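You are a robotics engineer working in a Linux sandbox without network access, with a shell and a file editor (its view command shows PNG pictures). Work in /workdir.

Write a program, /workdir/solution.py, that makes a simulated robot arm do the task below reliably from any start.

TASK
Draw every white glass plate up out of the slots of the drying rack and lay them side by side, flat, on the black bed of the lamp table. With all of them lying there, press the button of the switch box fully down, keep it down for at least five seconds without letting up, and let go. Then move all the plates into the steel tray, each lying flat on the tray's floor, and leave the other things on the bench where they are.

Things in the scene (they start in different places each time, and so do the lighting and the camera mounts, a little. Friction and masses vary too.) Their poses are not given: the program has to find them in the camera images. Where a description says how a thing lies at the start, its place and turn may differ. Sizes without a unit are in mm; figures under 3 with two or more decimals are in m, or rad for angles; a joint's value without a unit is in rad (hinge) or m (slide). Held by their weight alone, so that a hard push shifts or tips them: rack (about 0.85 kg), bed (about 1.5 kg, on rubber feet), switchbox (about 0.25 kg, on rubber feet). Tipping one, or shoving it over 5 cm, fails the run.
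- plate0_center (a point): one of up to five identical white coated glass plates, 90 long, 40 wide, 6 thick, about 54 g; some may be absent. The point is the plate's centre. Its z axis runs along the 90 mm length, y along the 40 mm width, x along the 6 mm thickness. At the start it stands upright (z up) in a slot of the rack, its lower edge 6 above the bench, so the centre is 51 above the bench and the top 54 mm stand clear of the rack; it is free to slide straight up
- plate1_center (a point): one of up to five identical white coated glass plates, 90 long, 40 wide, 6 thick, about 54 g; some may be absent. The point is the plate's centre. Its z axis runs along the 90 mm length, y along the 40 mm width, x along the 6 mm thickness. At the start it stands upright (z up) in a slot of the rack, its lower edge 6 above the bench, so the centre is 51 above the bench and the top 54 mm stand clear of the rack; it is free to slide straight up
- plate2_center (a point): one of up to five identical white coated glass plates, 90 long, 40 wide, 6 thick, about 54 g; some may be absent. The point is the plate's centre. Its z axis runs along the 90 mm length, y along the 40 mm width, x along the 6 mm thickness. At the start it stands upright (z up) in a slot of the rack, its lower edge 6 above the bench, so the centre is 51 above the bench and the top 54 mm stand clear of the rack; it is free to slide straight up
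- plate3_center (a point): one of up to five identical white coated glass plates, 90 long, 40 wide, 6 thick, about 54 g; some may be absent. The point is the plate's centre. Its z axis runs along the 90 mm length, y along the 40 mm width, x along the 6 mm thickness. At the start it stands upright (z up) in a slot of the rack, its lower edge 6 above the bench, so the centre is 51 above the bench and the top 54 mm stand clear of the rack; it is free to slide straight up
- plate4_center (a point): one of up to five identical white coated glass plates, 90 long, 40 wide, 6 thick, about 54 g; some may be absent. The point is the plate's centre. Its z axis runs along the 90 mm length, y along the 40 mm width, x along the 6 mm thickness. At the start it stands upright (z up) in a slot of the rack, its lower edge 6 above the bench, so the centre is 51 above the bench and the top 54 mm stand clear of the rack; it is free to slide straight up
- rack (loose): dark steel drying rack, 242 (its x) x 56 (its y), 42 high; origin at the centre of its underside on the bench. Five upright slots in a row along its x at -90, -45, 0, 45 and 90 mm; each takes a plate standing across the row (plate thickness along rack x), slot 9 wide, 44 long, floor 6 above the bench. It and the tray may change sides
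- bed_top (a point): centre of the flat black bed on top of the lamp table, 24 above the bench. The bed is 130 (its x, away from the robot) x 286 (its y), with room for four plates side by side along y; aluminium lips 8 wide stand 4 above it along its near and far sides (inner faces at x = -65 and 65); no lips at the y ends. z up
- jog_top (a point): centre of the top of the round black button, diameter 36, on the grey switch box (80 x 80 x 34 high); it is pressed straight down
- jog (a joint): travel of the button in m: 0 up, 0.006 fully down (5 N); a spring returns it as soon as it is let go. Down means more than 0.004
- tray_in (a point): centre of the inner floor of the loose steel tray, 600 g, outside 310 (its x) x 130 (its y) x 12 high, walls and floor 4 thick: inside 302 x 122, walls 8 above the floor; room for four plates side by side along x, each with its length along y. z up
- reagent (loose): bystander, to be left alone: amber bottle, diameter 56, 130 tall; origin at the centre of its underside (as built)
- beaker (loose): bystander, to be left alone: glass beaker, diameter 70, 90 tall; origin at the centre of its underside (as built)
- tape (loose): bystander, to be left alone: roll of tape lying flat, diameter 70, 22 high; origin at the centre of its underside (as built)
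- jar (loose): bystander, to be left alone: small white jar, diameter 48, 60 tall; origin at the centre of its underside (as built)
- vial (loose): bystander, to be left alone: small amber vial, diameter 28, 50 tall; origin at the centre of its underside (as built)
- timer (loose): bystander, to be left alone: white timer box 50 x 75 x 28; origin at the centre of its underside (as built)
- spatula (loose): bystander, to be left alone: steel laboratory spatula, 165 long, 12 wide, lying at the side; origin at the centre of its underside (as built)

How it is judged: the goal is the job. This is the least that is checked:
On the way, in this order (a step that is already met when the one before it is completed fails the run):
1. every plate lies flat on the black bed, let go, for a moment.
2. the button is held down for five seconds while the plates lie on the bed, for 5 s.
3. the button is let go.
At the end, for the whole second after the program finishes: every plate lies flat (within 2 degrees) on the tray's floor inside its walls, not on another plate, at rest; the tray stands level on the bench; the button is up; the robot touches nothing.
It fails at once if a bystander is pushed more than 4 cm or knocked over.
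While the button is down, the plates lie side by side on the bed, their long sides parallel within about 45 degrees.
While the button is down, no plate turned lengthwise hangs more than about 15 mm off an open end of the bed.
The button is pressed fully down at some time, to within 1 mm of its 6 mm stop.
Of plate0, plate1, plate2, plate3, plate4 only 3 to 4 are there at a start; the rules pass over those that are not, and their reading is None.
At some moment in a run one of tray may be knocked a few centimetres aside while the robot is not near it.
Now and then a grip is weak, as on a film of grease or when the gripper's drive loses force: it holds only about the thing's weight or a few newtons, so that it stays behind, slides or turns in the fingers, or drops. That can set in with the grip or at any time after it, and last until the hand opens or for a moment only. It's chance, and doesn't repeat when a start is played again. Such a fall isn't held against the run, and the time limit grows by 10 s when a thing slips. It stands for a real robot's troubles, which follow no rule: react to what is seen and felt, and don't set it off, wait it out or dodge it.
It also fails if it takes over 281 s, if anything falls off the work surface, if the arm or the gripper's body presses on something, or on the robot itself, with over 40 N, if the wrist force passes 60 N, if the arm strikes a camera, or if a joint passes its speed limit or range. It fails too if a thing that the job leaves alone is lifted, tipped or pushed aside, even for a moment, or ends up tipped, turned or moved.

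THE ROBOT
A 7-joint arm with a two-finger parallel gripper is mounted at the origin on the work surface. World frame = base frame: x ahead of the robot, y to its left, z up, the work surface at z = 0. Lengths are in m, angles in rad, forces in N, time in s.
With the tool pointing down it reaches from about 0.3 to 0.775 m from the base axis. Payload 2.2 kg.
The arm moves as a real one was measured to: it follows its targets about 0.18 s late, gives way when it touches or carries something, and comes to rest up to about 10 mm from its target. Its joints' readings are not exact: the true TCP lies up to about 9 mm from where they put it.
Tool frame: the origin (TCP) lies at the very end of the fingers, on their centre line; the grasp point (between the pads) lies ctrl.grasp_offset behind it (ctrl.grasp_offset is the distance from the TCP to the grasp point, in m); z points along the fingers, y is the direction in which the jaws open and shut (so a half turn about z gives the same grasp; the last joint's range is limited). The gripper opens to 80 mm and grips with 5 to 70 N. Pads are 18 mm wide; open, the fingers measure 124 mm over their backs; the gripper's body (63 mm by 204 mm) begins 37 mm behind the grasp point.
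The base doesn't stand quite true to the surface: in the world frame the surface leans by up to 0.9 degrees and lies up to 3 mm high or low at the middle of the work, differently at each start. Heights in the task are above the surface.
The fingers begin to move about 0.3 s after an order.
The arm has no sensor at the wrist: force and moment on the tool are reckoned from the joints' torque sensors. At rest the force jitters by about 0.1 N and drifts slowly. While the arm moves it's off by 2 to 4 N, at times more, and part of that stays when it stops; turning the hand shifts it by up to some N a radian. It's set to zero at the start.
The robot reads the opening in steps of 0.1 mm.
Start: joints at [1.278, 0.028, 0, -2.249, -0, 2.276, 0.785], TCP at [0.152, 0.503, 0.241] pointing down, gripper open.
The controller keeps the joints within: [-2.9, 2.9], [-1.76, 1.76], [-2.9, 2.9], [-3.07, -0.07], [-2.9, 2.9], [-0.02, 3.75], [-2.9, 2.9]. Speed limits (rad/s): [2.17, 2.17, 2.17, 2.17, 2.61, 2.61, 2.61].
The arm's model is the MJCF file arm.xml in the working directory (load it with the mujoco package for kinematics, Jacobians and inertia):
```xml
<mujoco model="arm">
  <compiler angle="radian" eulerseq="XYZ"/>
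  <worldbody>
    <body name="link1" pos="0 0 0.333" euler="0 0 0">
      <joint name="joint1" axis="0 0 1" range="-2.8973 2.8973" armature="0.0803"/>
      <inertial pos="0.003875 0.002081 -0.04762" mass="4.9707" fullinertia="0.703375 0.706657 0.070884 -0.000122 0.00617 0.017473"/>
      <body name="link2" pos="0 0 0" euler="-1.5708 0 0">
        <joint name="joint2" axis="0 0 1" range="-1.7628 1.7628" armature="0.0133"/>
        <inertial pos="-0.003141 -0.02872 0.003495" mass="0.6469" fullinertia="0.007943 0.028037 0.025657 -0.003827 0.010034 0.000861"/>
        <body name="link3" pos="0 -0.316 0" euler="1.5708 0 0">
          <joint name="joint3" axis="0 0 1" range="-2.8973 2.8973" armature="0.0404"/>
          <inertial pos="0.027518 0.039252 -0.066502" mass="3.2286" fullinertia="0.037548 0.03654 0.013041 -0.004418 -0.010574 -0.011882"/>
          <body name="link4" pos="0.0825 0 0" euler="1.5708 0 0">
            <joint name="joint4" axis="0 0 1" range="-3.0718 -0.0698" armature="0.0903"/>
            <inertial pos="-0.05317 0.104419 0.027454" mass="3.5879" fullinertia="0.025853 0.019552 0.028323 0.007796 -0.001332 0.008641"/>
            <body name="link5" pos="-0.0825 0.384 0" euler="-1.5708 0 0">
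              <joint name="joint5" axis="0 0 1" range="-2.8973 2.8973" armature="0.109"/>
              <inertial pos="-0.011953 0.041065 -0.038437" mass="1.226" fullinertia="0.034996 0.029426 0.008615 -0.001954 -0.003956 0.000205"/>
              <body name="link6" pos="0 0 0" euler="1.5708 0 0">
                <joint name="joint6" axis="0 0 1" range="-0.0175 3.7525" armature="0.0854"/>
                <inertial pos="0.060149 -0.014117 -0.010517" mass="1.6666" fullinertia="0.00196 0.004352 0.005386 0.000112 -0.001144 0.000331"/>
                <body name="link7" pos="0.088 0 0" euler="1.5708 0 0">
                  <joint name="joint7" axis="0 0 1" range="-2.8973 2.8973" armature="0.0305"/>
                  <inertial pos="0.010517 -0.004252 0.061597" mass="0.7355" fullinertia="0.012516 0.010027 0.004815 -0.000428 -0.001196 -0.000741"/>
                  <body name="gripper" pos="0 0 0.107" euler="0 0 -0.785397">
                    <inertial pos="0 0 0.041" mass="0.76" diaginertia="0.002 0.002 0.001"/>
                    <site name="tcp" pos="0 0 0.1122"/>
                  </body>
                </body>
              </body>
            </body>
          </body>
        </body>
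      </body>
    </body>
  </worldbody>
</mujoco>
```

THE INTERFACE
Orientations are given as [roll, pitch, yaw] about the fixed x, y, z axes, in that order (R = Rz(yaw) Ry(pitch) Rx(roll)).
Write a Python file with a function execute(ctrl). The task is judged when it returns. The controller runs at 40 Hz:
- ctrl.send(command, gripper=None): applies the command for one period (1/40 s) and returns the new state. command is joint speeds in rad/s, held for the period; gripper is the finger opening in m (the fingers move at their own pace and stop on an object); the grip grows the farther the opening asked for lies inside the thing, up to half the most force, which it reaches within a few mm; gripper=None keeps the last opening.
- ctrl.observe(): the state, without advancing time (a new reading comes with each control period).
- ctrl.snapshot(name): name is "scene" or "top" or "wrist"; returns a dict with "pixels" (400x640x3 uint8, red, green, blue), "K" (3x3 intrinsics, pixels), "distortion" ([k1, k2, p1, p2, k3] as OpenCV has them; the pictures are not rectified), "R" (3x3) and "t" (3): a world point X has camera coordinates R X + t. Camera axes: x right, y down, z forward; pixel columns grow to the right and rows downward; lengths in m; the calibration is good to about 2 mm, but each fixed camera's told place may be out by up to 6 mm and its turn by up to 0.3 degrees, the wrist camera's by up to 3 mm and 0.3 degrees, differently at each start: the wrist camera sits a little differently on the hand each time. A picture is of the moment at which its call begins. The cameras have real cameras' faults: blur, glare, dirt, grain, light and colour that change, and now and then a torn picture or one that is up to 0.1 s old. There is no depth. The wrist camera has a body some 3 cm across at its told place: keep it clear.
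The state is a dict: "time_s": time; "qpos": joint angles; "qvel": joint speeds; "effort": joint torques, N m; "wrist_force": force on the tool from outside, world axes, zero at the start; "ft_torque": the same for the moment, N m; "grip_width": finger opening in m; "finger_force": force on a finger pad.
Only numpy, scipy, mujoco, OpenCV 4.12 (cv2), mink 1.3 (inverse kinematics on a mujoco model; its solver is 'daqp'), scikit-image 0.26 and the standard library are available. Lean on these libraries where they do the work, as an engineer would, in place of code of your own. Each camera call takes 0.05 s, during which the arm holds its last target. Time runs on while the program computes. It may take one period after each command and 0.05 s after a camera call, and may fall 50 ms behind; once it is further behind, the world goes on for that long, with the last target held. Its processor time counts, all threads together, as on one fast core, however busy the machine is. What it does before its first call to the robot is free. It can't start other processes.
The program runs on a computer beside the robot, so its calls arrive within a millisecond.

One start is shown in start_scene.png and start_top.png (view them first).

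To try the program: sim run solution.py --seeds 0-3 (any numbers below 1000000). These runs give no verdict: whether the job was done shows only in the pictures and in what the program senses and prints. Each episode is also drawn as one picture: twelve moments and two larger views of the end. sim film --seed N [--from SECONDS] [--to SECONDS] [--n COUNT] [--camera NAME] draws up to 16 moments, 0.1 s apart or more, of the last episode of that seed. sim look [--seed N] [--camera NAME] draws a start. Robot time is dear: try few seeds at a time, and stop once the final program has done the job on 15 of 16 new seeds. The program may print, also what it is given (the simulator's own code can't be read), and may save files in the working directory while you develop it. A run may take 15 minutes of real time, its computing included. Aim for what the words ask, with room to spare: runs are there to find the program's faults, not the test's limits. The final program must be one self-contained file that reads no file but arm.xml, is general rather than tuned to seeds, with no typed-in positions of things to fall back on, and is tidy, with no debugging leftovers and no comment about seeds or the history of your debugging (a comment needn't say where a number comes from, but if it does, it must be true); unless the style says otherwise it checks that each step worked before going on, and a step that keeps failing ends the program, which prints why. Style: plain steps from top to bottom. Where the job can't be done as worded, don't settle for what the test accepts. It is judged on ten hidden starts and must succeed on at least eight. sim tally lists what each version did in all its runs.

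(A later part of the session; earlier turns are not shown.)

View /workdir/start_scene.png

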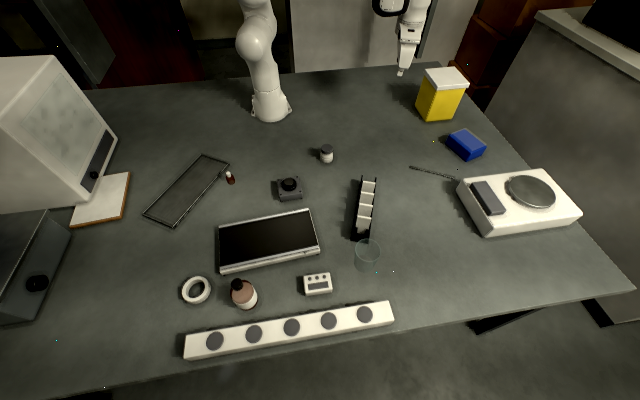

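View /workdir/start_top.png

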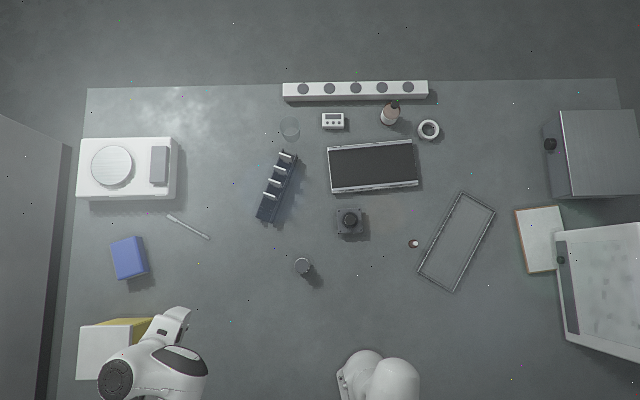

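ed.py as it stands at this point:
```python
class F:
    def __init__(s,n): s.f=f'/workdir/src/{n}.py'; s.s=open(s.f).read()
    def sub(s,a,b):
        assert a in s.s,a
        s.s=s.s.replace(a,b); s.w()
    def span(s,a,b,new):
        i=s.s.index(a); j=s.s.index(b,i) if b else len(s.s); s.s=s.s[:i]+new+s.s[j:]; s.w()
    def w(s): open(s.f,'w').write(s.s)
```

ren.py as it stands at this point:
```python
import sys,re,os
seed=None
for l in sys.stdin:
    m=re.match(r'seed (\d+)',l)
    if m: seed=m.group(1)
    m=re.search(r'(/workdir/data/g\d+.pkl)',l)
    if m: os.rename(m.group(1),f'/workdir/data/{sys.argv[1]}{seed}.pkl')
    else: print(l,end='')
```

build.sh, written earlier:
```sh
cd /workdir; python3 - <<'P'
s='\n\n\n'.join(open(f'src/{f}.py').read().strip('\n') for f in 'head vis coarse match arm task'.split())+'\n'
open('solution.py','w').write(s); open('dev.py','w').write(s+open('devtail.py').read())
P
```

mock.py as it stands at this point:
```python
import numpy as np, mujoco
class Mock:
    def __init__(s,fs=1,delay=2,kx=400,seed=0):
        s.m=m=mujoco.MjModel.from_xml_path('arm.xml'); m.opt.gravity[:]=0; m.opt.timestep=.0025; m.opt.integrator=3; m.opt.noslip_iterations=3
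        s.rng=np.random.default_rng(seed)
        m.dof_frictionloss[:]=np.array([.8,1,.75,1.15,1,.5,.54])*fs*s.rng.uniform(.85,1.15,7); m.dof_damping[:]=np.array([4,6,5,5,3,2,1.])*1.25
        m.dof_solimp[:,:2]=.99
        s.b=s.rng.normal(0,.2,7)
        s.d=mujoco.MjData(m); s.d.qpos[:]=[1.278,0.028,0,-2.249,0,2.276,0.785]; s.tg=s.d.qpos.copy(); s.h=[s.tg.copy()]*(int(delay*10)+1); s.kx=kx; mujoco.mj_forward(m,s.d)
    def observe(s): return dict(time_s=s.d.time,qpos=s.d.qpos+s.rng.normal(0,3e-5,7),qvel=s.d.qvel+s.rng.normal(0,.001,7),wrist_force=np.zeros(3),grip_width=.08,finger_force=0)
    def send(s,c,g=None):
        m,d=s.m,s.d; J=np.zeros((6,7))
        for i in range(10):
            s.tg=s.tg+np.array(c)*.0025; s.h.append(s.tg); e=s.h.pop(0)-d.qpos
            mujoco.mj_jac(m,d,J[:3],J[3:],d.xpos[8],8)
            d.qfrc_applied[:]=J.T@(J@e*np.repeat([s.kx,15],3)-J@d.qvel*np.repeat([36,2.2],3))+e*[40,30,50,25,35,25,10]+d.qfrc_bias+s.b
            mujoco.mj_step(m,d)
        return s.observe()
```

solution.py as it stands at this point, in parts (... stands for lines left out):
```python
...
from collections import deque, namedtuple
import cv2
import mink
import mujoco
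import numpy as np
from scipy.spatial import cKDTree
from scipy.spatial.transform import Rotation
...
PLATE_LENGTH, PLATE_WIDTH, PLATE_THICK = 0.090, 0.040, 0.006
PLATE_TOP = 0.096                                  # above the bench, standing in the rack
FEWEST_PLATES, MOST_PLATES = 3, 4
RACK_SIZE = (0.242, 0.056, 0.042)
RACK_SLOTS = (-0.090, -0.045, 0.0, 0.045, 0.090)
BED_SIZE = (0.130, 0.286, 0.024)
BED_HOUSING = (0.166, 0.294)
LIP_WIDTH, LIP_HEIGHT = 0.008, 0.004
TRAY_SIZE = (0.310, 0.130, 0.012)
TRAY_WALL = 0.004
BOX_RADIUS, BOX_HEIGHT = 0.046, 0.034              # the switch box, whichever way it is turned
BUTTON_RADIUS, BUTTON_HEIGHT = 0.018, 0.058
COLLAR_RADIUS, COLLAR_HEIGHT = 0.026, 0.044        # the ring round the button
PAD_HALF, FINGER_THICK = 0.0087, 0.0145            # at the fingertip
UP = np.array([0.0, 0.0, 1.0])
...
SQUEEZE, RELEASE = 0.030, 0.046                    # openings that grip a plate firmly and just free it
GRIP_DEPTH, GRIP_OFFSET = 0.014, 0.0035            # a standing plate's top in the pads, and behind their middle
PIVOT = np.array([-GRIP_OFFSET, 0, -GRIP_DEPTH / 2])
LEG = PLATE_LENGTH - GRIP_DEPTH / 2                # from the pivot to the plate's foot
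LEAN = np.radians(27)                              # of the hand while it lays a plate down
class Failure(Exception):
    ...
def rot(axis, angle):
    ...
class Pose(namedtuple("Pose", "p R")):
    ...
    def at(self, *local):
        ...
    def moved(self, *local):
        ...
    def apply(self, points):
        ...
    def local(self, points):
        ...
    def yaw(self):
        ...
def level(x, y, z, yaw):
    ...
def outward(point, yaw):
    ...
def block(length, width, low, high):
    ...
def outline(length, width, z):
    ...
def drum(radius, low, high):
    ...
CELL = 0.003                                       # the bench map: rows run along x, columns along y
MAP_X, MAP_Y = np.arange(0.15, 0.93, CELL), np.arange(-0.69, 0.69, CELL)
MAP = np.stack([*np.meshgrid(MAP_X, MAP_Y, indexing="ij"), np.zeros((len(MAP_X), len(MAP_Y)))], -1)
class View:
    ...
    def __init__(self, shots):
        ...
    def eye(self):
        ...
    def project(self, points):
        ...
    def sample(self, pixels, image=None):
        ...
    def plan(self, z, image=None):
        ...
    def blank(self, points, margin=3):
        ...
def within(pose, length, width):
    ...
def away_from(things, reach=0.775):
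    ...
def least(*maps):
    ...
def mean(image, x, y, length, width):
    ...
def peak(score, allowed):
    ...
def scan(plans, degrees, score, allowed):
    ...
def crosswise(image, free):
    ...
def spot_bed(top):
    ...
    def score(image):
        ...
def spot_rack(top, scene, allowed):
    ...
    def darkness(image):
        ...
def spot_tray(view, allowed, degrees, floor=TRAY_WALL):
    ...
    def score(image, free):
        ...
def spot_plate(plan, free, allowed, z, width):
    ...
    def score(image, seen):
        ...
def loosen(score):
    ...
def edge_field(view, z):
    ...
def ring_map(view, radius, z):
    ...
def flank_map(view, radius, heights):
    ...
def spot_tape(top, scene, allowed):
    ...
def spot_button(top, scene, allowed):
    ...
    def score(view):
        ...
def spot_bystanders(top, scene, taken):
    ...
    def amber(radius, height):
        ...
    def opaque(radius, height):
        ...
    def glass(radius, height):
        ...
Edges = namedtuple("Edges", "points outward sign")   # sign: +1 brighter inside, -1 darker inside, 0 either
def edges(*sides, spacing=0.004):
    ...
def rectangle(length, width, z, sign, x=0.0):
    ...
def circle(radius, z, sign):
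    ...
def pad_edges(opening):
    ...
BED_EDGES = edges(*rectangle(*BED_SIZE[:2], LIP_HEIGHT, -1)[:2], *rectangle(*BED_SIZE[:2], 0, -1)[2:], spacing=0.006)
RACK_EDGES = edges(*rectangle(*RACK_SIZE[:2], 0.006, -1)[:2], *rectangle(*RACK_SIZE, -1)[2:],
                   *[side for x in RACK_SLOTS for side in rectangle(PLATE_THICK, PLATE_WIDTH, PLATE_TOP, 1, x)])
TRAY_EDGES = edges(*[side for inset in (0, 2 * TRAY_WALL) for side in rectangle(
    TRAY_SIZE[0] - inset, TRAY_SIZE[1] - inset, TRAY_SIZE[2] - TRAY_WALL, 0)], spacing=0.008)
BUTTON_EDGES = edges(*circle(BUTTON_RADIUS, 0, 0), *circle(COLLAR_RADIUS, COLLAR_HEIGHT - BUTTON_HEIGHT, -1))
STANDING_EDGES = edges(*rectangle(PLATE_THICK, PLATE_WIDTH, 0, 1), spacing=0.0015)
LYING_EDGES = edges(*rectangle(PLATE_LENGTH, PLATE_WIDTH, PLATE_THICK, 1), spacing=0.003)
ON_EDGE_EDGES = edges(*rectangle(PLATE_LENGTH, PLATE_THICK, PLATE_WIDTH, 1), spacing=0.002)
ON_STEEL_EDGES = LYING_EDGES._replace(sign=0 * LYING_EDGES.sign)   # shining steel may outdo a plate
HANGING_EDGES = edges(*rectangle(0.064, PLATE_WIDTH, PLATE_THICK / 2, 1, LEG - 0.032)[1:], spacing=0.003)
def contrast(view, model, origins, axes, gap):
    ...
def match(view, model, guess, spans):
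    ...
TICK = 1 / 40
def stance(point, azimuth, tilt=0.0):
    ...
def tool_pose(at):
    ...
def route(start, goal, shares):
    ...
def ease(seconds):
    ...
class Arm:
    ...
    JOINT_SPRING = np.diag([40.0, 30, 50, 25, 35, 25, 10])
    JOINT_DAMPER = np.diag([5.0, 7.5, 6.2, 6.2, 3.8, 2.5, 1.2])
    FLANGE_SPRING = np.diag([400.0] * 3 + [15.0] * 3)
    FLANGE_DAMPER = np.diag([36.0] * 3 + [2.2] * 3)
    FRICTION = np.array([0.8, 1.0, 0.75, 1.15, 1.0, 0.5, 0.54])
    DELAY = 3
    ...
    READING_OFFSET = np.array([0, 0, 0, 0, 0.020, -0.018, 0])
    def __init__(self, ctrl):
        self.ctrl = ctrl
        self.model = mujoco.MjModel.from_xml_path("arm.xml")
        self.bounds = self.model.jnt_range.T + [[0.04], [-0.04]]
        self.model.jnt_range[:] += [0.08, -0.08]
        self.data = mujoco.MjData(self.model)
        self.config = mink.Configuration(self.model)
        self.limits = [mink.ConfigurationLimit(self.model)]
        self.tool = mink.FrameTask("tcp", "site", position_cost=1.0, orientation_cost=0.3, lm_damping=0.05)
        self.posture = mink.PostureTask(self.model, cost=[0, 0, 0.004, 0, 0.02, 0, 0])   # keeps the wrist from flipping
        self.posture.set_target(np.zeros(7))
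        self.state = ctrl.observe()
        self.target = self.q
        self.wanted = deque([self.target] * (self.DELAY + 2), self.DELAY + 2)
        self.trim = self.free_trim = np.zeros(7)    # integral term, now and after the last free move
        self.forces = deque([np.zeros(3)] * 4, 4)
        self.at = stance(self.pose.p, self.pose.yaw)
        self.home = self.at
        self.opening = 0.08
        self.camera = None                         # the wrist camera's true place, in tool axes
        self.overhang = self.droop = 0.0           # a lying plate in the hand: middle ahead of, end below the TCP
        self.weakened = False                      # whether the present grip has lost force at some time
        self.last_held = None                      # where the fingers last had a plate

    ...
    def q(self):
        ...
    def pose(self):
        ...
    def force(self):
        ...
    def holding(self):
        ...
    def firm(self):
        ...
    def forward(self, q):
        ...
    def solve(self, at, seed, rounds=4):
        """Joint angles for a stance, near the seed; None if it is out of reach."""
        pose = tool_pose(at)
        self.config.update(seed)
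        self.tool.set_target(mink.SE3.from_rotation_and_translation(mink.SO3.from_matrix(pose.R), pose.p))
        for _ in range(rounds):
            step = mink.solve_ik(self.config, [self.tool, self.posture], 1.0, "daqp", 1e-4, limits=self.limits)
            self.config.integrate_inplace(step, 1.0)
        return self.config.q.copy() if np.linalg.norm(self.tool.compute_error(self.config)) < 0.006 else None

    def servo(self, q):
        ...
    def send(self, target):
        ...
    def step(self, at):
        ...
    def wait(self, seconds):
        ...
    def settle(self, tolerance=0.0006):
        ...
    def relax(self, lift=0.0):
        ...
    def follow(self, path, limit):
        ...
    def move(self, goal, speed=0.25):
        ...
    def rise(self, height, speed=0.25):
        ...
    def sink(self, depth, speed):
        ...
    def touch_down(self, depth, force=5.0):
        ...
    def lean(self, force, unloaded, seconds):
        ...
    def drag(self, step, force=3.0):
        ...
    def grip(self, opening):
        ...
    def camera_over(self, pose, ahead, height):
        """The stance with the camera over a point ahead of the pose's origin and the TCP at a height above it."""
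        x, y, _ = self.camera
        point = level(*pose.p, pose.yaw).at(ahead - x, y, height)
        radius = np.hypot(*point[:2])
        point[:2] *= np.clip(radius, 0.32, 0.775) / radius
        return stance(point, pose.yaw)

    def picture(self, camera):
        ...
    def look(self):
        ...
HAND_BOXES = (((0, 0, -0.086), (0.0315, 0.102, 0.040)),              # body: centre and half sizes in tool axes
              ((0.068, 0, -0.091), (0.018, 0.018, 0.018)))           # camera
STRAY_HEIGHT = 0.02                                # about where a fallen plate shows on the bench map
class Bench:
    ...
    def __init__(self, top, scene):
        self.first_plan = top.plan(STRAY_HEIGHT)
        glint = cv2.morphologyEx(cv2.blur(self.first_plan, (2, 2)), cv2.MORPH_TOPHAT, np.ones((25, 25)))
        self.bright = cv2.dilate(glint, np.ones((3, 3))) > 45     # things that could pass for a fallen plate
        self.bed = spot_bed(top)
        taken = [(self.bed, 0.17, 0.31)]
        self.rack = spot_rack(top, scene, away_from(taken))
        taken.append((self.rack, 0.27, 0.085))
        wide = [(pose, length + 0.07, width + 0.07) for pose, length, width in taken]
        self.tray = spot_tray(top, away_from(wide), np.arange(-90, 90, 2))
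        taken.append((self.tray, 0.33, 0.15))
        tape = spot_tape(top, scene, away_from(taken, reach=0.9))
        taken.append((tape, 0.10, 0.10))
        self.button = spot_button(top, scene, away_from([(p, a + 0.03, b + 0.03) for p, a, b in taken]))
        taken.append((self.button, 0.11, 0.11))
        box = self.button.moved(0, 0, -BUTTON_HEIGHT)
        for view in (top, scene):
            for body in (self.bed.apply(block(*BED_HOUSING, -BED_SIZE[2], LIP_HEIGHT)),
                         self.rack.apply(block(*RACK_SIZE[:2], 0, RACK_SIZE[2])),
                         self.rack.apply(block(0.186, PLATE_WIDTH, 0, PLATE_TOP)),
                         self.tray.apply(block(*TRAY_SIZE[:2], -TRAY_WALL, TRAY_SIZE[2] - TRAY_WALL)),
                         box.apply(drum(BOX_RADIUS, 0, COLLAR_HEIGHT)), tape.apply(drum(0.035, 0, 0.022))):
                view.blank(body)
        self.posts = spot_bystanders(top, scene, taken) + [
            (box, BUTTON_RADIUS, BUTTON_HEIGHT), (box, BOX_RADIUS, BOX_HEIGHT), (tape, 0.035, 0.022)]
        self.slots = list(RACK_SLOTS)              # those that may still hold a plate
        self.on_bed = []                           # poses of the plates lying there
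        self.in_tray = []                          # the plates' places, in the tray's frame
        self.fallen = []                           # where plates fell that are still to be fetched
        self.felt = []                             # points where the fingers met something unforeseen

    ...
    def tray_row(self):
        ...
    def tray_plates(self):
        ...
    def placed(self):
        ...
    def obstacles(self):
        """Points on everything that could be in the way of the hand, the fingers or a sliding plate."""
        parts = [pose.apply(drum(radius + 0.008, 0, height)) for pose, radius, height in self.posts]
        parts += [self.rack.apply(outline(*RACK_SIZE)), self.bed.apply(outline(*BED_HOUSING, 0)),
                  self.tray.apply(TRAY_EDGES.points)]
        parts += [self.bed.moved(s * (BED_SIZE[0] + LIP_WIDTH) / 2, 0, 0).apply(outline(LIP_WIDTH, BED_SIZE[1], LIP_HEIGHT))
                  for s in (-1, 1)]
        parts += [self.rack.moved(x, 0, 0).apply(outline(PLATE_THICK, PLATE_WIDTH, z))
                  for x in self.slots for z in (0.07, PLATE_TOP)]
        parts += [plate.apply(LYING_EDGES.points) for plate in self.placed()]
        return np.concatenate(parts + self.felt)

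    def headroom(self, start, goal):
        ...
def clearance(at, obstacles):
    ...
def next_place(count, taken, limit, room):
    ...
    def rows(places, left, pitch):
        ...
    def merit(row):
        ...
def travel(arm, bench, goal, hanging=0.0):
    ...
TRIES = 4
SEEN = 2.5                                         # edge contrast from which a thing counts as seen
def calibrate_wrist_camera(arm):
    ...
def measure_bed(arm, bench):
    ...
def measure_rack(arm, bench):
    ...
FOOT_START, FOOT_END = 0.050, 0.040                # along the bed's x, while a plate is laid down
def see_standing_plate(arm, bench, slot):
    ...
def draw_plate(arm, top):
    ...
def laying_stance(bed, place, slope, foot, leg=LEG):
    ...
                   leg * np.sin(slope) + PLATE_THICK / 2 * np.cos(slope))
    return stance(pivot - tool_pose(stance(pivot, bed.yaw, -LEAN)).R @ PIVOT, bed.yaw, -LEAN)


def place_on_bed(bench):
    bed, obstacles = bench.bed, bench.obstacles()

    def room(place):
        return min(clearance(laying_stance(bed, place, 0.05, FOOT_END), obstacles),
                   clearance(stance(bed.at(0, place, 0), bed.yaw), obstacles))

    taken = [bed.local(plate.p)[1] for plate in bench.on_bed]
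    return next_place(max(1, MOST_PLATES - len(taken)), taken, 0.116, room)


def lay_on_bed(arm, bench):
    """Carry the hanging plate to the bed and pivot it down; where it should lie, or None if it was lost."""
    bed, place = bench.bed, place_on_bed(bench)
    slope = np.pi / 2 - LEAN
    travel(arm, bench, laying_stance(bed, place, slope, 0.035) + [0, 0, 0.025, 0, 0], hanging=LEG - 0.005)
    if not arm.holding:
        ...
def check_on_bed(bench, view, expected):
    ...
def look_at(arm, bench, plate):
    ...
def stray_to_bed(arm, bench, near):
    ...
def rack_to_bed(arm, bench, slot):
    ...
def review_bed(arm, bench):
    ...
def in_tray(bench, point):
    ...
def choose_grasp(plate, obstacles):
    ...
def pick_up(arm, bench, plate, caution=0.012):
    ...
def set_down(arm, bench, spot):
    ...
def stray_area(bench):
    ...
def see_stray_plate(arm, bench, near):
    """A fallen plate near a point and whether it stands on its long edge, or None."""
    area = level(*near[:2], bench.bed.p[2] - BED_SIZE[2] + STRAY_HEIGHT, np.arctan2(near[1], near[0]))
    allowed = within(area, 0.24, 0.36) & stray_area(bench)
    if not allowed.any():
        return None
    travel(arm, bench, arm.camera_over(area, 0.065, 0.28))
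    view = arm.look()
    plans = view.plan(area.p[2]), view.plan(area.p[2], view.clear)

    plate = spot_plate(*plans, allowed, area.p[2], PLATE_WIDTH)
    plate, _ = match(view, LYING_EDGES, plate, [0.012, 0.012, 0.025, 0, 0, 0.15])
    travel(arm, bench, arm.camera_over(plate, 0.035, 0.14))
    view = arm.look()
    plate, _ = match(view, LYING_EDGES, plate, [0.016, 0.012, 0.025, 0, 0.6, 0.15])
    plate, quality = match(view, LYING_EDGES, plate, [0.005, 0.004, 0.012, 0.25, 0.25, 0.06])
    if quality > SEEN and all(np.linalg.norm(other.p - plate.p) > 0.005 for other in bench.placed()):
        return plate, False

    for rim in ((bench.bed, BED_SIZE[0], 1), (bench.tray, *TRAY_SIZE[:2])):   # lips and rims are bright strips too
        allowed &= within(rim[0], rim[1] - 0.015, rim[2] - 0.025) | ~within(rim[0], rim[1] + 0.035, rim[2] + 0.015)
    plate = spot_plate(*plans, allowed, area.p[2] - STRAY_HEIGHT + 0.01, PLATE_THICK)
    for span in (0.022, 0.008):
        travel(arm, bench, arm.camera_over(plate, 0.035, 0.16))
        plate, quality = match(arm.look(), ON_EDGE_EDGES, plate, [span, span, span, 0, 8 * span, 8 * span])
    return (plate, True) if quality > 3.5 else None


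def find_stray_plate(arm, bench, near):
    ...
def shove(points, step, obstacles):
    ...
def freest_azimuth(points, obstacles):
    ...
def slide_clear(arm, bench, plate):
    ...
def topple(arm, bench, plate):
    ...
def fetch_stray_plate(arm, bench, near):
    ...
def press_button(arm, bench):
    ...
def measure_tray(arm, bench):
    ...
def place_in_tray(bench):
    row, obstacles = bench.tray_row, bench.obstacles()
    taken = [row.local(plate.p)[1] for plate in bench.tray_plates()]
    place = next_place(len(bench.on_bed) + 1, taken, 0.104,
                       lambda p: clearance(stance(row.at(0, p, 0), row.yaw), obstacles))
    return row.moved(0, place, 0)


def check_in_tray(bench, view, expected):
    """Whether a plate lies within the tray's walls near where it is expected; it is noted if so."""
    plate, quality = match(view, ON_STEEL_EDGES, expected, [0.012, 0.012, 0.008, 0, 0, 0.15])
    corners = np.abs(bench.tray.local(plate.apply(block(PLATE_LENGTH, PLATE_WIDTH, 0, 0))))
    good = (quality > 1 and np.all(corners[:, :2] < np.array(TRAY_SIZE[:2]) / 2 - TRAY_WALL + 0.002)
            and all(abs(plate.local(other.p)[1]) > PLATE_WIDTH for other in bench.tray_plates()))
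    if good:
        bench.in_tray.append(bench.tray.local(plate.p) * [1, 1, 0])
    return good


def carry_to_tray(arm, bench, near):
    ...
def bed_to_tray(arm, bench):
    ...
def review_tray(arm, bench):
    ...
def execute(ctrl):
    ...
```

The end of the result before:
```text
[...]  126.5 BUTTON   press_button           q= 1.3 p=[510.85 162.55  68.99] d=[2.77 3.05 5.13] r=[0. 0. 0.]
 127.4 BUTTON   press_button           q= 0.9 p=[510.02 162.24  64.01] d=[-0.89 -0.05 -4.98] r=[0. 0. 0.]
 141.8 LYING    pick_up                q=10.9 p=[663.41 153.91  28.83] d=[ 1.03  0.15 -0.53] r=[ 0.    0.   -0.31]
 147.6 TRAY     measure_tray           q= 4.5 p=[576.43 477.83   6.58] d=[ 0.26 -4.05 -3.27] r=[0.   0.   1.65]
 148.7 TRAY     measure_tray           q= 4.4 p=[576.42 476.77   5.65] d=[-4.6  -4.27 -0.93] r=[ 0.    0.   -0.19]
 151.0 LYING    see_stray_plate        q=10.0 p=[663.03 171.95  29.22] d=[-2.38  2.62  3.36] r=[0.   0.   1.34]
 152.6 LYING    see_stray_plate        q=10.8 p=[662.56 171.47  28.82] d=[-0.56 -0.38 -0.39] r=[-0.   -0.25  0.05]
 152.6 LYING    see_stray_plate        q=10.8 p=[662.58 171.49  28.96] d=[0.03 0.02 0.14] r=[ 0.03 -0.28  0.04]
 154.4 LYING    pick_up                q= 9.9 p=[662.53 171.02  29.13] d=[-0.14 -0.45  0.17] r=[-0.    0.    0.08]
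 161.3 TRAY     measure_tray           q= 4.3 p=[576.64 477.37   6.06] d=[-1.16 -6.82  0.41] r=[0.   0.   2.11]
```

```bash
cd /workdir; python3 - <<'E'
from ed import F
a=F('arm')
a.sub("position_cost=1.0, orientation_cost=0.3, lm_damping=0.05","position_cost=4.0, orientation_cost=0.3, lm_damping=0.01")
a.sub("        self.data = mujoco.MjData(self.model)\n","        self.model.jnt_range[3, 1] = -0.8          # the elbow never straightens; the hand leans out instead\n        self.data = mujoco.MjData(self.model)\n")
a.sub("        return self.config.q.copy() if np.linalg.norm(self.tool.compute_error(self.config)) < 0.006 else None","""        miss, lean = np.linalg.norm(self.tool.compute_error(self.config).reshape(2, 3), axis=1)
        return self.config.q.copy() if miss < 0.004 and lean < 0.14 else None""")
t=F('task')
t.sub("""        glint = cv2.morphologyEx(cv2.blur(self.first_plan, (2, 2)), cv2.MORPH_TOPHAT, np.ones((25, 25)))
        self.bright = cv2.dilate(glint, np.ones((3, 3))) > 45     # things that could pass for a fallen plate
""","""        glint = cv2.blur(self.first_plan, (2, 2)) - cv2.medianBlur(self.first_plan.astype(np.uint8), 81)
        self.bright = cv2.dilate(glint, np.ones((3, 3))) > 40     # things that could pass for a fallen plate
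""")
t.span("        parts += [self.rack.apply(outline","        parts += [self.rack.moved",'''        parts += [self.rack.apply(outline(*RACK_SIZE)), self.bed.apply(outline(*BED_HOUSING, -0.004))]
        # Lips and rim are taken a little high, so that an error in height cannot hide them.
        parts += [self.tray.apply(TRAY_EDGES.points) + 0.005 * UP]
        parts += [self.bed.moved(s * (BED_SIZE[0] + LIP_WIDTH) / 2, 0, LIP_HEIGHT + 0.002)
                  .apply(outline(LIP_WIDTH, BED_SIZE[1], 0)) for s in (-1, 1)]
''')
t.span("    for rim in ((bench.bed","    plate = spot_plate(*plans, allowed, area.p[2] -",'''    for pose, (a, b, _) in ((bench.bed, BED_SIZE), (bench.tray, TRAY_SIZE)):   # lips and rims are bright strips too
        allowed &= within(pose, a - 0.02, b - 0.02) | ~within(pose, a + 0.03, b + 0.02)
''')
t.span("    place = next_place(len(bench.on_bed) + 1","def check_in_tray",'''
    def room(place):
        point = row.at(0, place, 0)
        return min(clearance(stance(point, row.yaw), obstacles), 0.3 * (0.80 - np.hypot(*point[:2])))

    return row.moved(0, next_place(len(bench.on_bed) + 1, taken, 0.104, room), 0)


''')
E
sh build.sh; cat > t12.py <<'E'
from solution import *
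from mock import Mock
np.set_printoptions(precision=3,suppress=True)
for r in (.78,.795,.81,.82):
  for az in (.6,2.0):
    a=Arm(Mock()); g=stance((r*.8,r*.6,.15),az)
    try:
        a.move(g); a.move(g-[0,0,.14,0,0]); a.settle(); print(r,az,a.q,(a.pose.p-a.at[:3])*1e3,np.degrees(np.arccos(-a.pose.R[2,2])).round(1))
    except Failure as e: print(r,e)
E
python3 t12.py; sed -i 's/a.solve(at)/a.solve(at,a.wanted[-1])/' t9.py; python3 t9.py | tail -26 | cut -c1-100
```

```text
0.57 0 0 -0.116 True [-0.51  0.61  0.26 -2.43 -0.01  3.47  0.46] 0.027 0.1
0.57 0 0 0 True [ 0.    0.58 -0.   -2.48  0.    3.52  0.79] 0.027 0.0
0.57 0 0 0.116 True [ 0.51  0.61 -0.26 -2.43  0.01  3.47  1.11] 0.027 0.1
0.58 -0.12 0.15 -0.116 True [-0.96  0.74  0.5  -2.19 -0.    3.21  0.  ] 0.026 0.2
0.58 -0.12 0.15 0 True [-0.7   0.65  0.41 -2.39 -0.01  3.4   0.23] 0.026 0.2
0.58 -0.12 0.15 0.116 True [-0.28  0.58  0.22 -2.5  -0.01  3.52  0.52] 0.027 0.1
0.6 0.13 -0.15 -0.116 True [ 0.3   0.6  -0.23 -2.43  0.01  3.48  1.07] 0.027 0.1
0.6 0.13 -0.15 0 True [ 0.69  0.67 -0.4  -2.31  0.    3.35  1.35] 0.027 0.1
0.6 0.13 -0.15 0.116 True [ 0.93  0.77 -0.48 -2.11 -0.    3.17  1.56] 0.027 0.1
0.72 -0.12 0.15 -0.116 True [-0.66  0.94  0.35 -1.67  0.    2.97  0.13] 0.039 0.1
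0.72 -0.12 0.15 0 True [-0.47  0.83  0.28 -1.89  0.    3.13  0.32] 0.035 0.1
0.72 -0.12 0.15 0.116 True [-0.18  0.76  0.16 -2.02 -0.    3.23  0.54] 0.034 0.1
0.72 0.13 -0.15 -0.116 True [ 0.21  0.76 -0.17 -2.02  0.    3.23  1.05] 0.034 0.1
0.72 0.13 -0.15 0 True [ 0.49  0.83 -0.29 -1.89 -0.    3.12  1.27] 0.035 0.1
0.72 0.13 -0.15 0.116 True [ 0.67  0.95 -0.35 -1.65 -0.    2.95  1.46] 0.04 0.1
0.62 0.13 0.15 -0.116 True [-0.15  0.66  0.15 -2.26 -0.    3.38  0.59] 0.03 0.1
0.62 0.13 0.15 0 True [ 0.29  0.65 -0.07 -2.27  0.    3.39  0.88] 0.03 0.0
0.62 0.13 0.15 0.116 True [ 0.68  0.69 -0.26 -2.2   0.    3.32  1.15] 0.03 0.1
0.3 [ 1.87 -0.36 -2.82 -2.8  -1.27  3.02  0.29] 0.326
0.35 [-0.64  0.34 -0.   -2.81  0.    3.15 -0.66] 0.014
0.4 [-0.64  0.39 -0.   -2.67 -0.    3.05 -0.66] 0.013
0.45 [-0.64  0.45 -0.   -2.51 -0.    2.96 -0.66] 0.013
0.6 [-0.64  0.69 -0.   -1.98 -0.    2.67 -0.66] 0.013
0.76 [-0.64  1.12 -0.   -1.12 -0.    2.25 -0.66] 0.013
Traceback (most recent call last):
  File "/workdir/t12.py", line 8, in <module>
    a.move(g); a.move(g-[0,0,.14,0,0]); a.settle(); print(r,az,a.q,(a.pose.p-a.at[:3])*1e3,np.degrees(np.arccos(-a.pose.R[2,2])).round(1))
    ~~~~~~^^^
  File "/workdir/solution.py", line 627, in move
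    if not self.follow(route(self.at, goal, ease(seconds)), limit=22):
           ~~~~~~~~~~~^^^^^^^^^^^^^^^^^^^^^^^^^^^^^^^^^^^^^^^^^^^^^^^
  File "/workdir/solution.py", line 612, in follow
    self.step(at)
    ~~~~~~~~~^^^^
  File "/workdir/solution.py", line 587, in step
    self.send(q + np.linalg.solve(spring, torque) + self.trim + 0.8 * error + 0.06 * speed_error)
    ~~~~~~~~~^^^^^^^^^^^^^^^^^^^^^^^^^^^^^^^^^^^^^^^^^^^^^^^^^^^^^^^^^^^^^^^^^^^^^^^^^^^^^^^^^^^^
  File "/workdir/solution.py", line 564, in send
    self.state = self.ctrl.send(speed, gripper=self.opening)
                 ~~~~~~~~~~~~~~^^^^^^^^^^^^^^^^^^^^^^^^^^^^^
TypeError: Mock.send() got an unexpected keyword argument 'gripper'
```

```bash
cd /workdir; python3 - <<'E'
from ed import F
a=F('arm')
a.sub("        self.model.jnt_range[3, 1] = -0.8 ","        self.model.jnt_range[[2, 4]] = -0.9, 0.9\n        self.model.jnt_range[3, 1] = -0.8 ")
a.sub("np.clip(radius, 0.32, 0.775)","np.clip(radius, 0.33, 0.775)")
E
sh build.sh; sed -i 's/def send(s,c,g=None)/def send(s,c,gripper=None)/' mock.py; python3 t12.py; python3 t9.py | tail -8 | cut -c1-100; sim run dev.py --seeds 12,30,24,20 | python3 ren.py r
```

```text
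0.78 0.6 [ 0.644  1.207 -0.    -0.936 -0.001  2.143  0.829] [ 0.258 -0.035  0.46 ] 0.0
0.78 2.0 [ 0.643  1.207 -0.    -0.936 -0.001  2.143 -0.57 ] [ 0.283 -0.066  0.461] 0.1
0.795 0.6 [ 0.644  1.284 -0.    -0.799 -0.001  2.106  0.829] [-0.316 -0.324 -0.34 ] 1.3
0.795 2.0 [ 0.644  1.284 -0.    -0.799 -0.001  2.106 -0.57 ] [-0.336 -0.294 -0.34 ] 1.3
0.81 0.6 [ 0.643  1.292  0.001 -0.8   -0.001  2.179  0.829] [-1.817 -1.669  0.747] 5.0
0.81 2.0 [ 0.643  1.292  0.001 -0.8   -0.001  2.179 -0.57 ] [-1.82  -1.673  0.737] 5.0
0.82 the hand cannot reach [0.656 0.492 0.01 ]
0.82 the hand cannot reach [0.656 0.492 0.01 ]
0.62 0.13 0.15 0 True [ 0.29  0.65 -0.07 -2.27  0.    3.39  0.88] 0.03 0.0
0.62 0.13 0.15 0.116 True [ 0.68  0.69 -0.26 -2.2   0.    3.32  1.15] 0.03 0.1
0.3 [-0.64  0.3  -0.   -2.95  0.    3.25 -0.66] 0.326
0.35 [-0.64  0.34 -0.   -2.81  0.    3.15 -0.66] 0.014
0.4 [-0.64  0.39 -0.   -2.67 -0.    3.05 -0.66] 0.013
0.45 [-0.64  0.45 -0.   -2.51 -0.    2.96 -0.66] 0.013
0.6 [-0.64  0.69 -0.   -1.98 -0.    2.67 -0.66] 0.013
0.76 [-0.64  1.12 -0.   -1.12 -0.    2.25 -0.66] 0.013
seed 12: ran (164.41 s, 3.06 s of it while the program computed)
  peaks (forces smoothed over 0.04 s; joint_speed as a share of its limit): {'wrist_N': 13.36, 'joint_speed': 0.5}
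  printed:
    [162.9] Stopped: the hand cannot reach [0.652 0.504 0.026].
seed 30: ran (144.11 s, 2.96 s of it while the program computed)
  peaks (forces smoothed over 0.04 s; joint_speed as a share of its limit): {'wrist_N': 12.68, 'joint_speed': 0.57}
  printed:
    [142.3] Done: 3 plates exposed and laid in the tray.
seed 24: ran (173.13 s, 3.33 s of it while the program computed)
  peaks (forces smoothed over 0.04 s; joint_speed as a share of its limit): {'wrist_N': 16.65, 'joint_speed': 0.5}
  printed:
    [171.3] Done: 4 plates exposed and laid in the tray.
seed 20: ran (58.81 s, 2.11 s of it while the program computed)
  peaks (forces smoothed over 0.04 s; joint_speed as a share of its limit): {'wrist_N': 13.42, 'joint_speed': 0.46}
  printed:
    [57.4] Stopped: only 2 plates were found in the rack.
seed 12 drawn, picture: /workdir/pics/film_63_12.png
seed 20 drawn, picture: /workdir/pics/film_63_20.png
seed 24 drawn, picture: /workdir/pics/film_63_24.png
seed 30 drawn, picture: /workdir/pics/film_63_30.png
4 run
```

```bash
cd /workdir; python3 show.py 12 100 170 | grep -E "TRAY|check_in"; python3 show.py 20
```

View /workdir/m2.png

```text
 110.5 TRAY     measure_tray           q= 4.2 p=[576.35 477.88   6.39] d=[ 6.83 -2.14 -4.71] r=[ 0.    0.   -0.34]
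 111.7 TRAY     measure_tray           q= 4.1 p=[576.37 476.83   5.45] d=[-4.63 -4.19 -0.94] r=[ 0.    0.   -0.14]
 118.9 ON_STEEL check_in_tray          q= 4.6 p=[478.96 442.7    2.08] d=[ 0.37 -0.79 -3.95] r=[0.  0.  0.1]
 128.0 TRAY     measure_tray           q= 4.2 p=[576.59 477.42   6.04] d=[-1.19 -3.76  0.  ] r=[0.  0.  2.1]
 134.8 ON_STEEL check_in_tray          q= 4.5 p=[535.9  462.99   5.92] d=[ 0.06 -0.83 -1.06] r=[0.   0.   0.04]
 144.4 TRAY     measure_tray           q= 4.2 p=[576.65 477.42   6.04] d=[-7.17 -3.73  0.  ] r=[ 0.  0. -0.]
 151.1 ON_STEEL check_in_tray          q= 4.5 p=[592.69 483.46   6.32] d=[ 0.32 -1.14 -1.62] r=[0.   0.   0.17]
 161.2 TRAY     measure_tray           q= 4.2 p=[576.67 477.37   6.04] d=[-7.16 -0.78  0.  ] r=[0.   0.   0.03]
   2.5 PADS     calibrate_wrist_camera q= 6.4 p=[147.44 497.09 240.09] d=[-2.88 -0.1   0.45] r=[0. 0. 0.]
   5.7 BED      measure_bed            q= 6.2 p=[617.27  47.92  30.09] d=[3.83 5.09 6.09] r=[ 0.    0.   -0.43]
   7.0 BED      measure_bed            q= 6.9 p=[617.9   47.61  30.08] d=[ 0.6  -0.35 -0.02] r=[ 0.    0.   -0.01]
   9.4 RACK     measure_rack           q= 0.9 p=[ 445.3  -358.58    6.08] d=[-1.95  0.98  0.  ] r=[0.  0.  2.3]
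   9.4 RACK     measure_rack           q= 1.1 p=[ 445.87 -358.42    8.08] d=[0.59 0.05 2.  ] r=[ 0.    0.   -0.05]
  11.1 STANDING see_standing_plate     q= 4.2 p=[ 357.31 -373.98   93.39] d=[  0.1    2.01 -10.69] r=[ 0.    0.   -0.24]
  12.1 STANDING see_standing_plate     q= 4.8 p=[ 357.51 -373.83   99.63] d=[0.23 0.12 6.24] r=[ 0.    0.   -0.05]
  23.0 HANGING  lay_on_bed             q= 7.8 p=[612.27 147.1  131.86] d=[-1.09 -0.22 -0.02] r=[ 0.    0.35 -0.76]
  31.3 LYING    check_on_bed           q=10.7 p=[607.79 146.79  28.08] d=[ 1.08 -0.39 -2.  ] r=[0.   0.   0.22]
  34.3 STANDING see_standing_plate     q= 2.9 p=[ 402.1  -366.13   96.09] d=[ 0.24 -0.92 -3.54] r=[ 0.    0.   -0.39]
  35.3 STANDING see_standing_plate     q=-0.0 p=[ 438.99 -352.67   96.4 ] d=[-5.99  5.28 -3.23] r=[ 0.    0.   -1.59]
  36.2 STANDING see_standing_plate     q= 4.1 p=[ 490.63 -350.     97.62] d=[ 0.22 -1.91 -2.01] r=[ 0.    0.   -0.29]
  37.1 STANDING see_standing_plate     q= 5.4 p=[ 490.9  -349.99  100.51] d=[ 0.27 -0.04  2.89] r=[0.   0.   0.67]
  46.7 HANGING  lay_on_bed             q= 8.0 p=[615.11  78.98 131.99] d=[-1.76 -0.27  0.01] r=[-0.    0.38 -0.73]
  54.9 LYING    check_on_bed           q=10.5 p=[611.86  79.26  29.18] d=[ 0.94 -0.04 -0.9 ] r=[0.  0.  0.3]
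  57.4 STANDING see_standing_plate     q=-0.2 p=[ 530.61 -345.58   88.51] d=[ -5.2   -3.48 -12.  ] r=[0.   0.   1.66]
```

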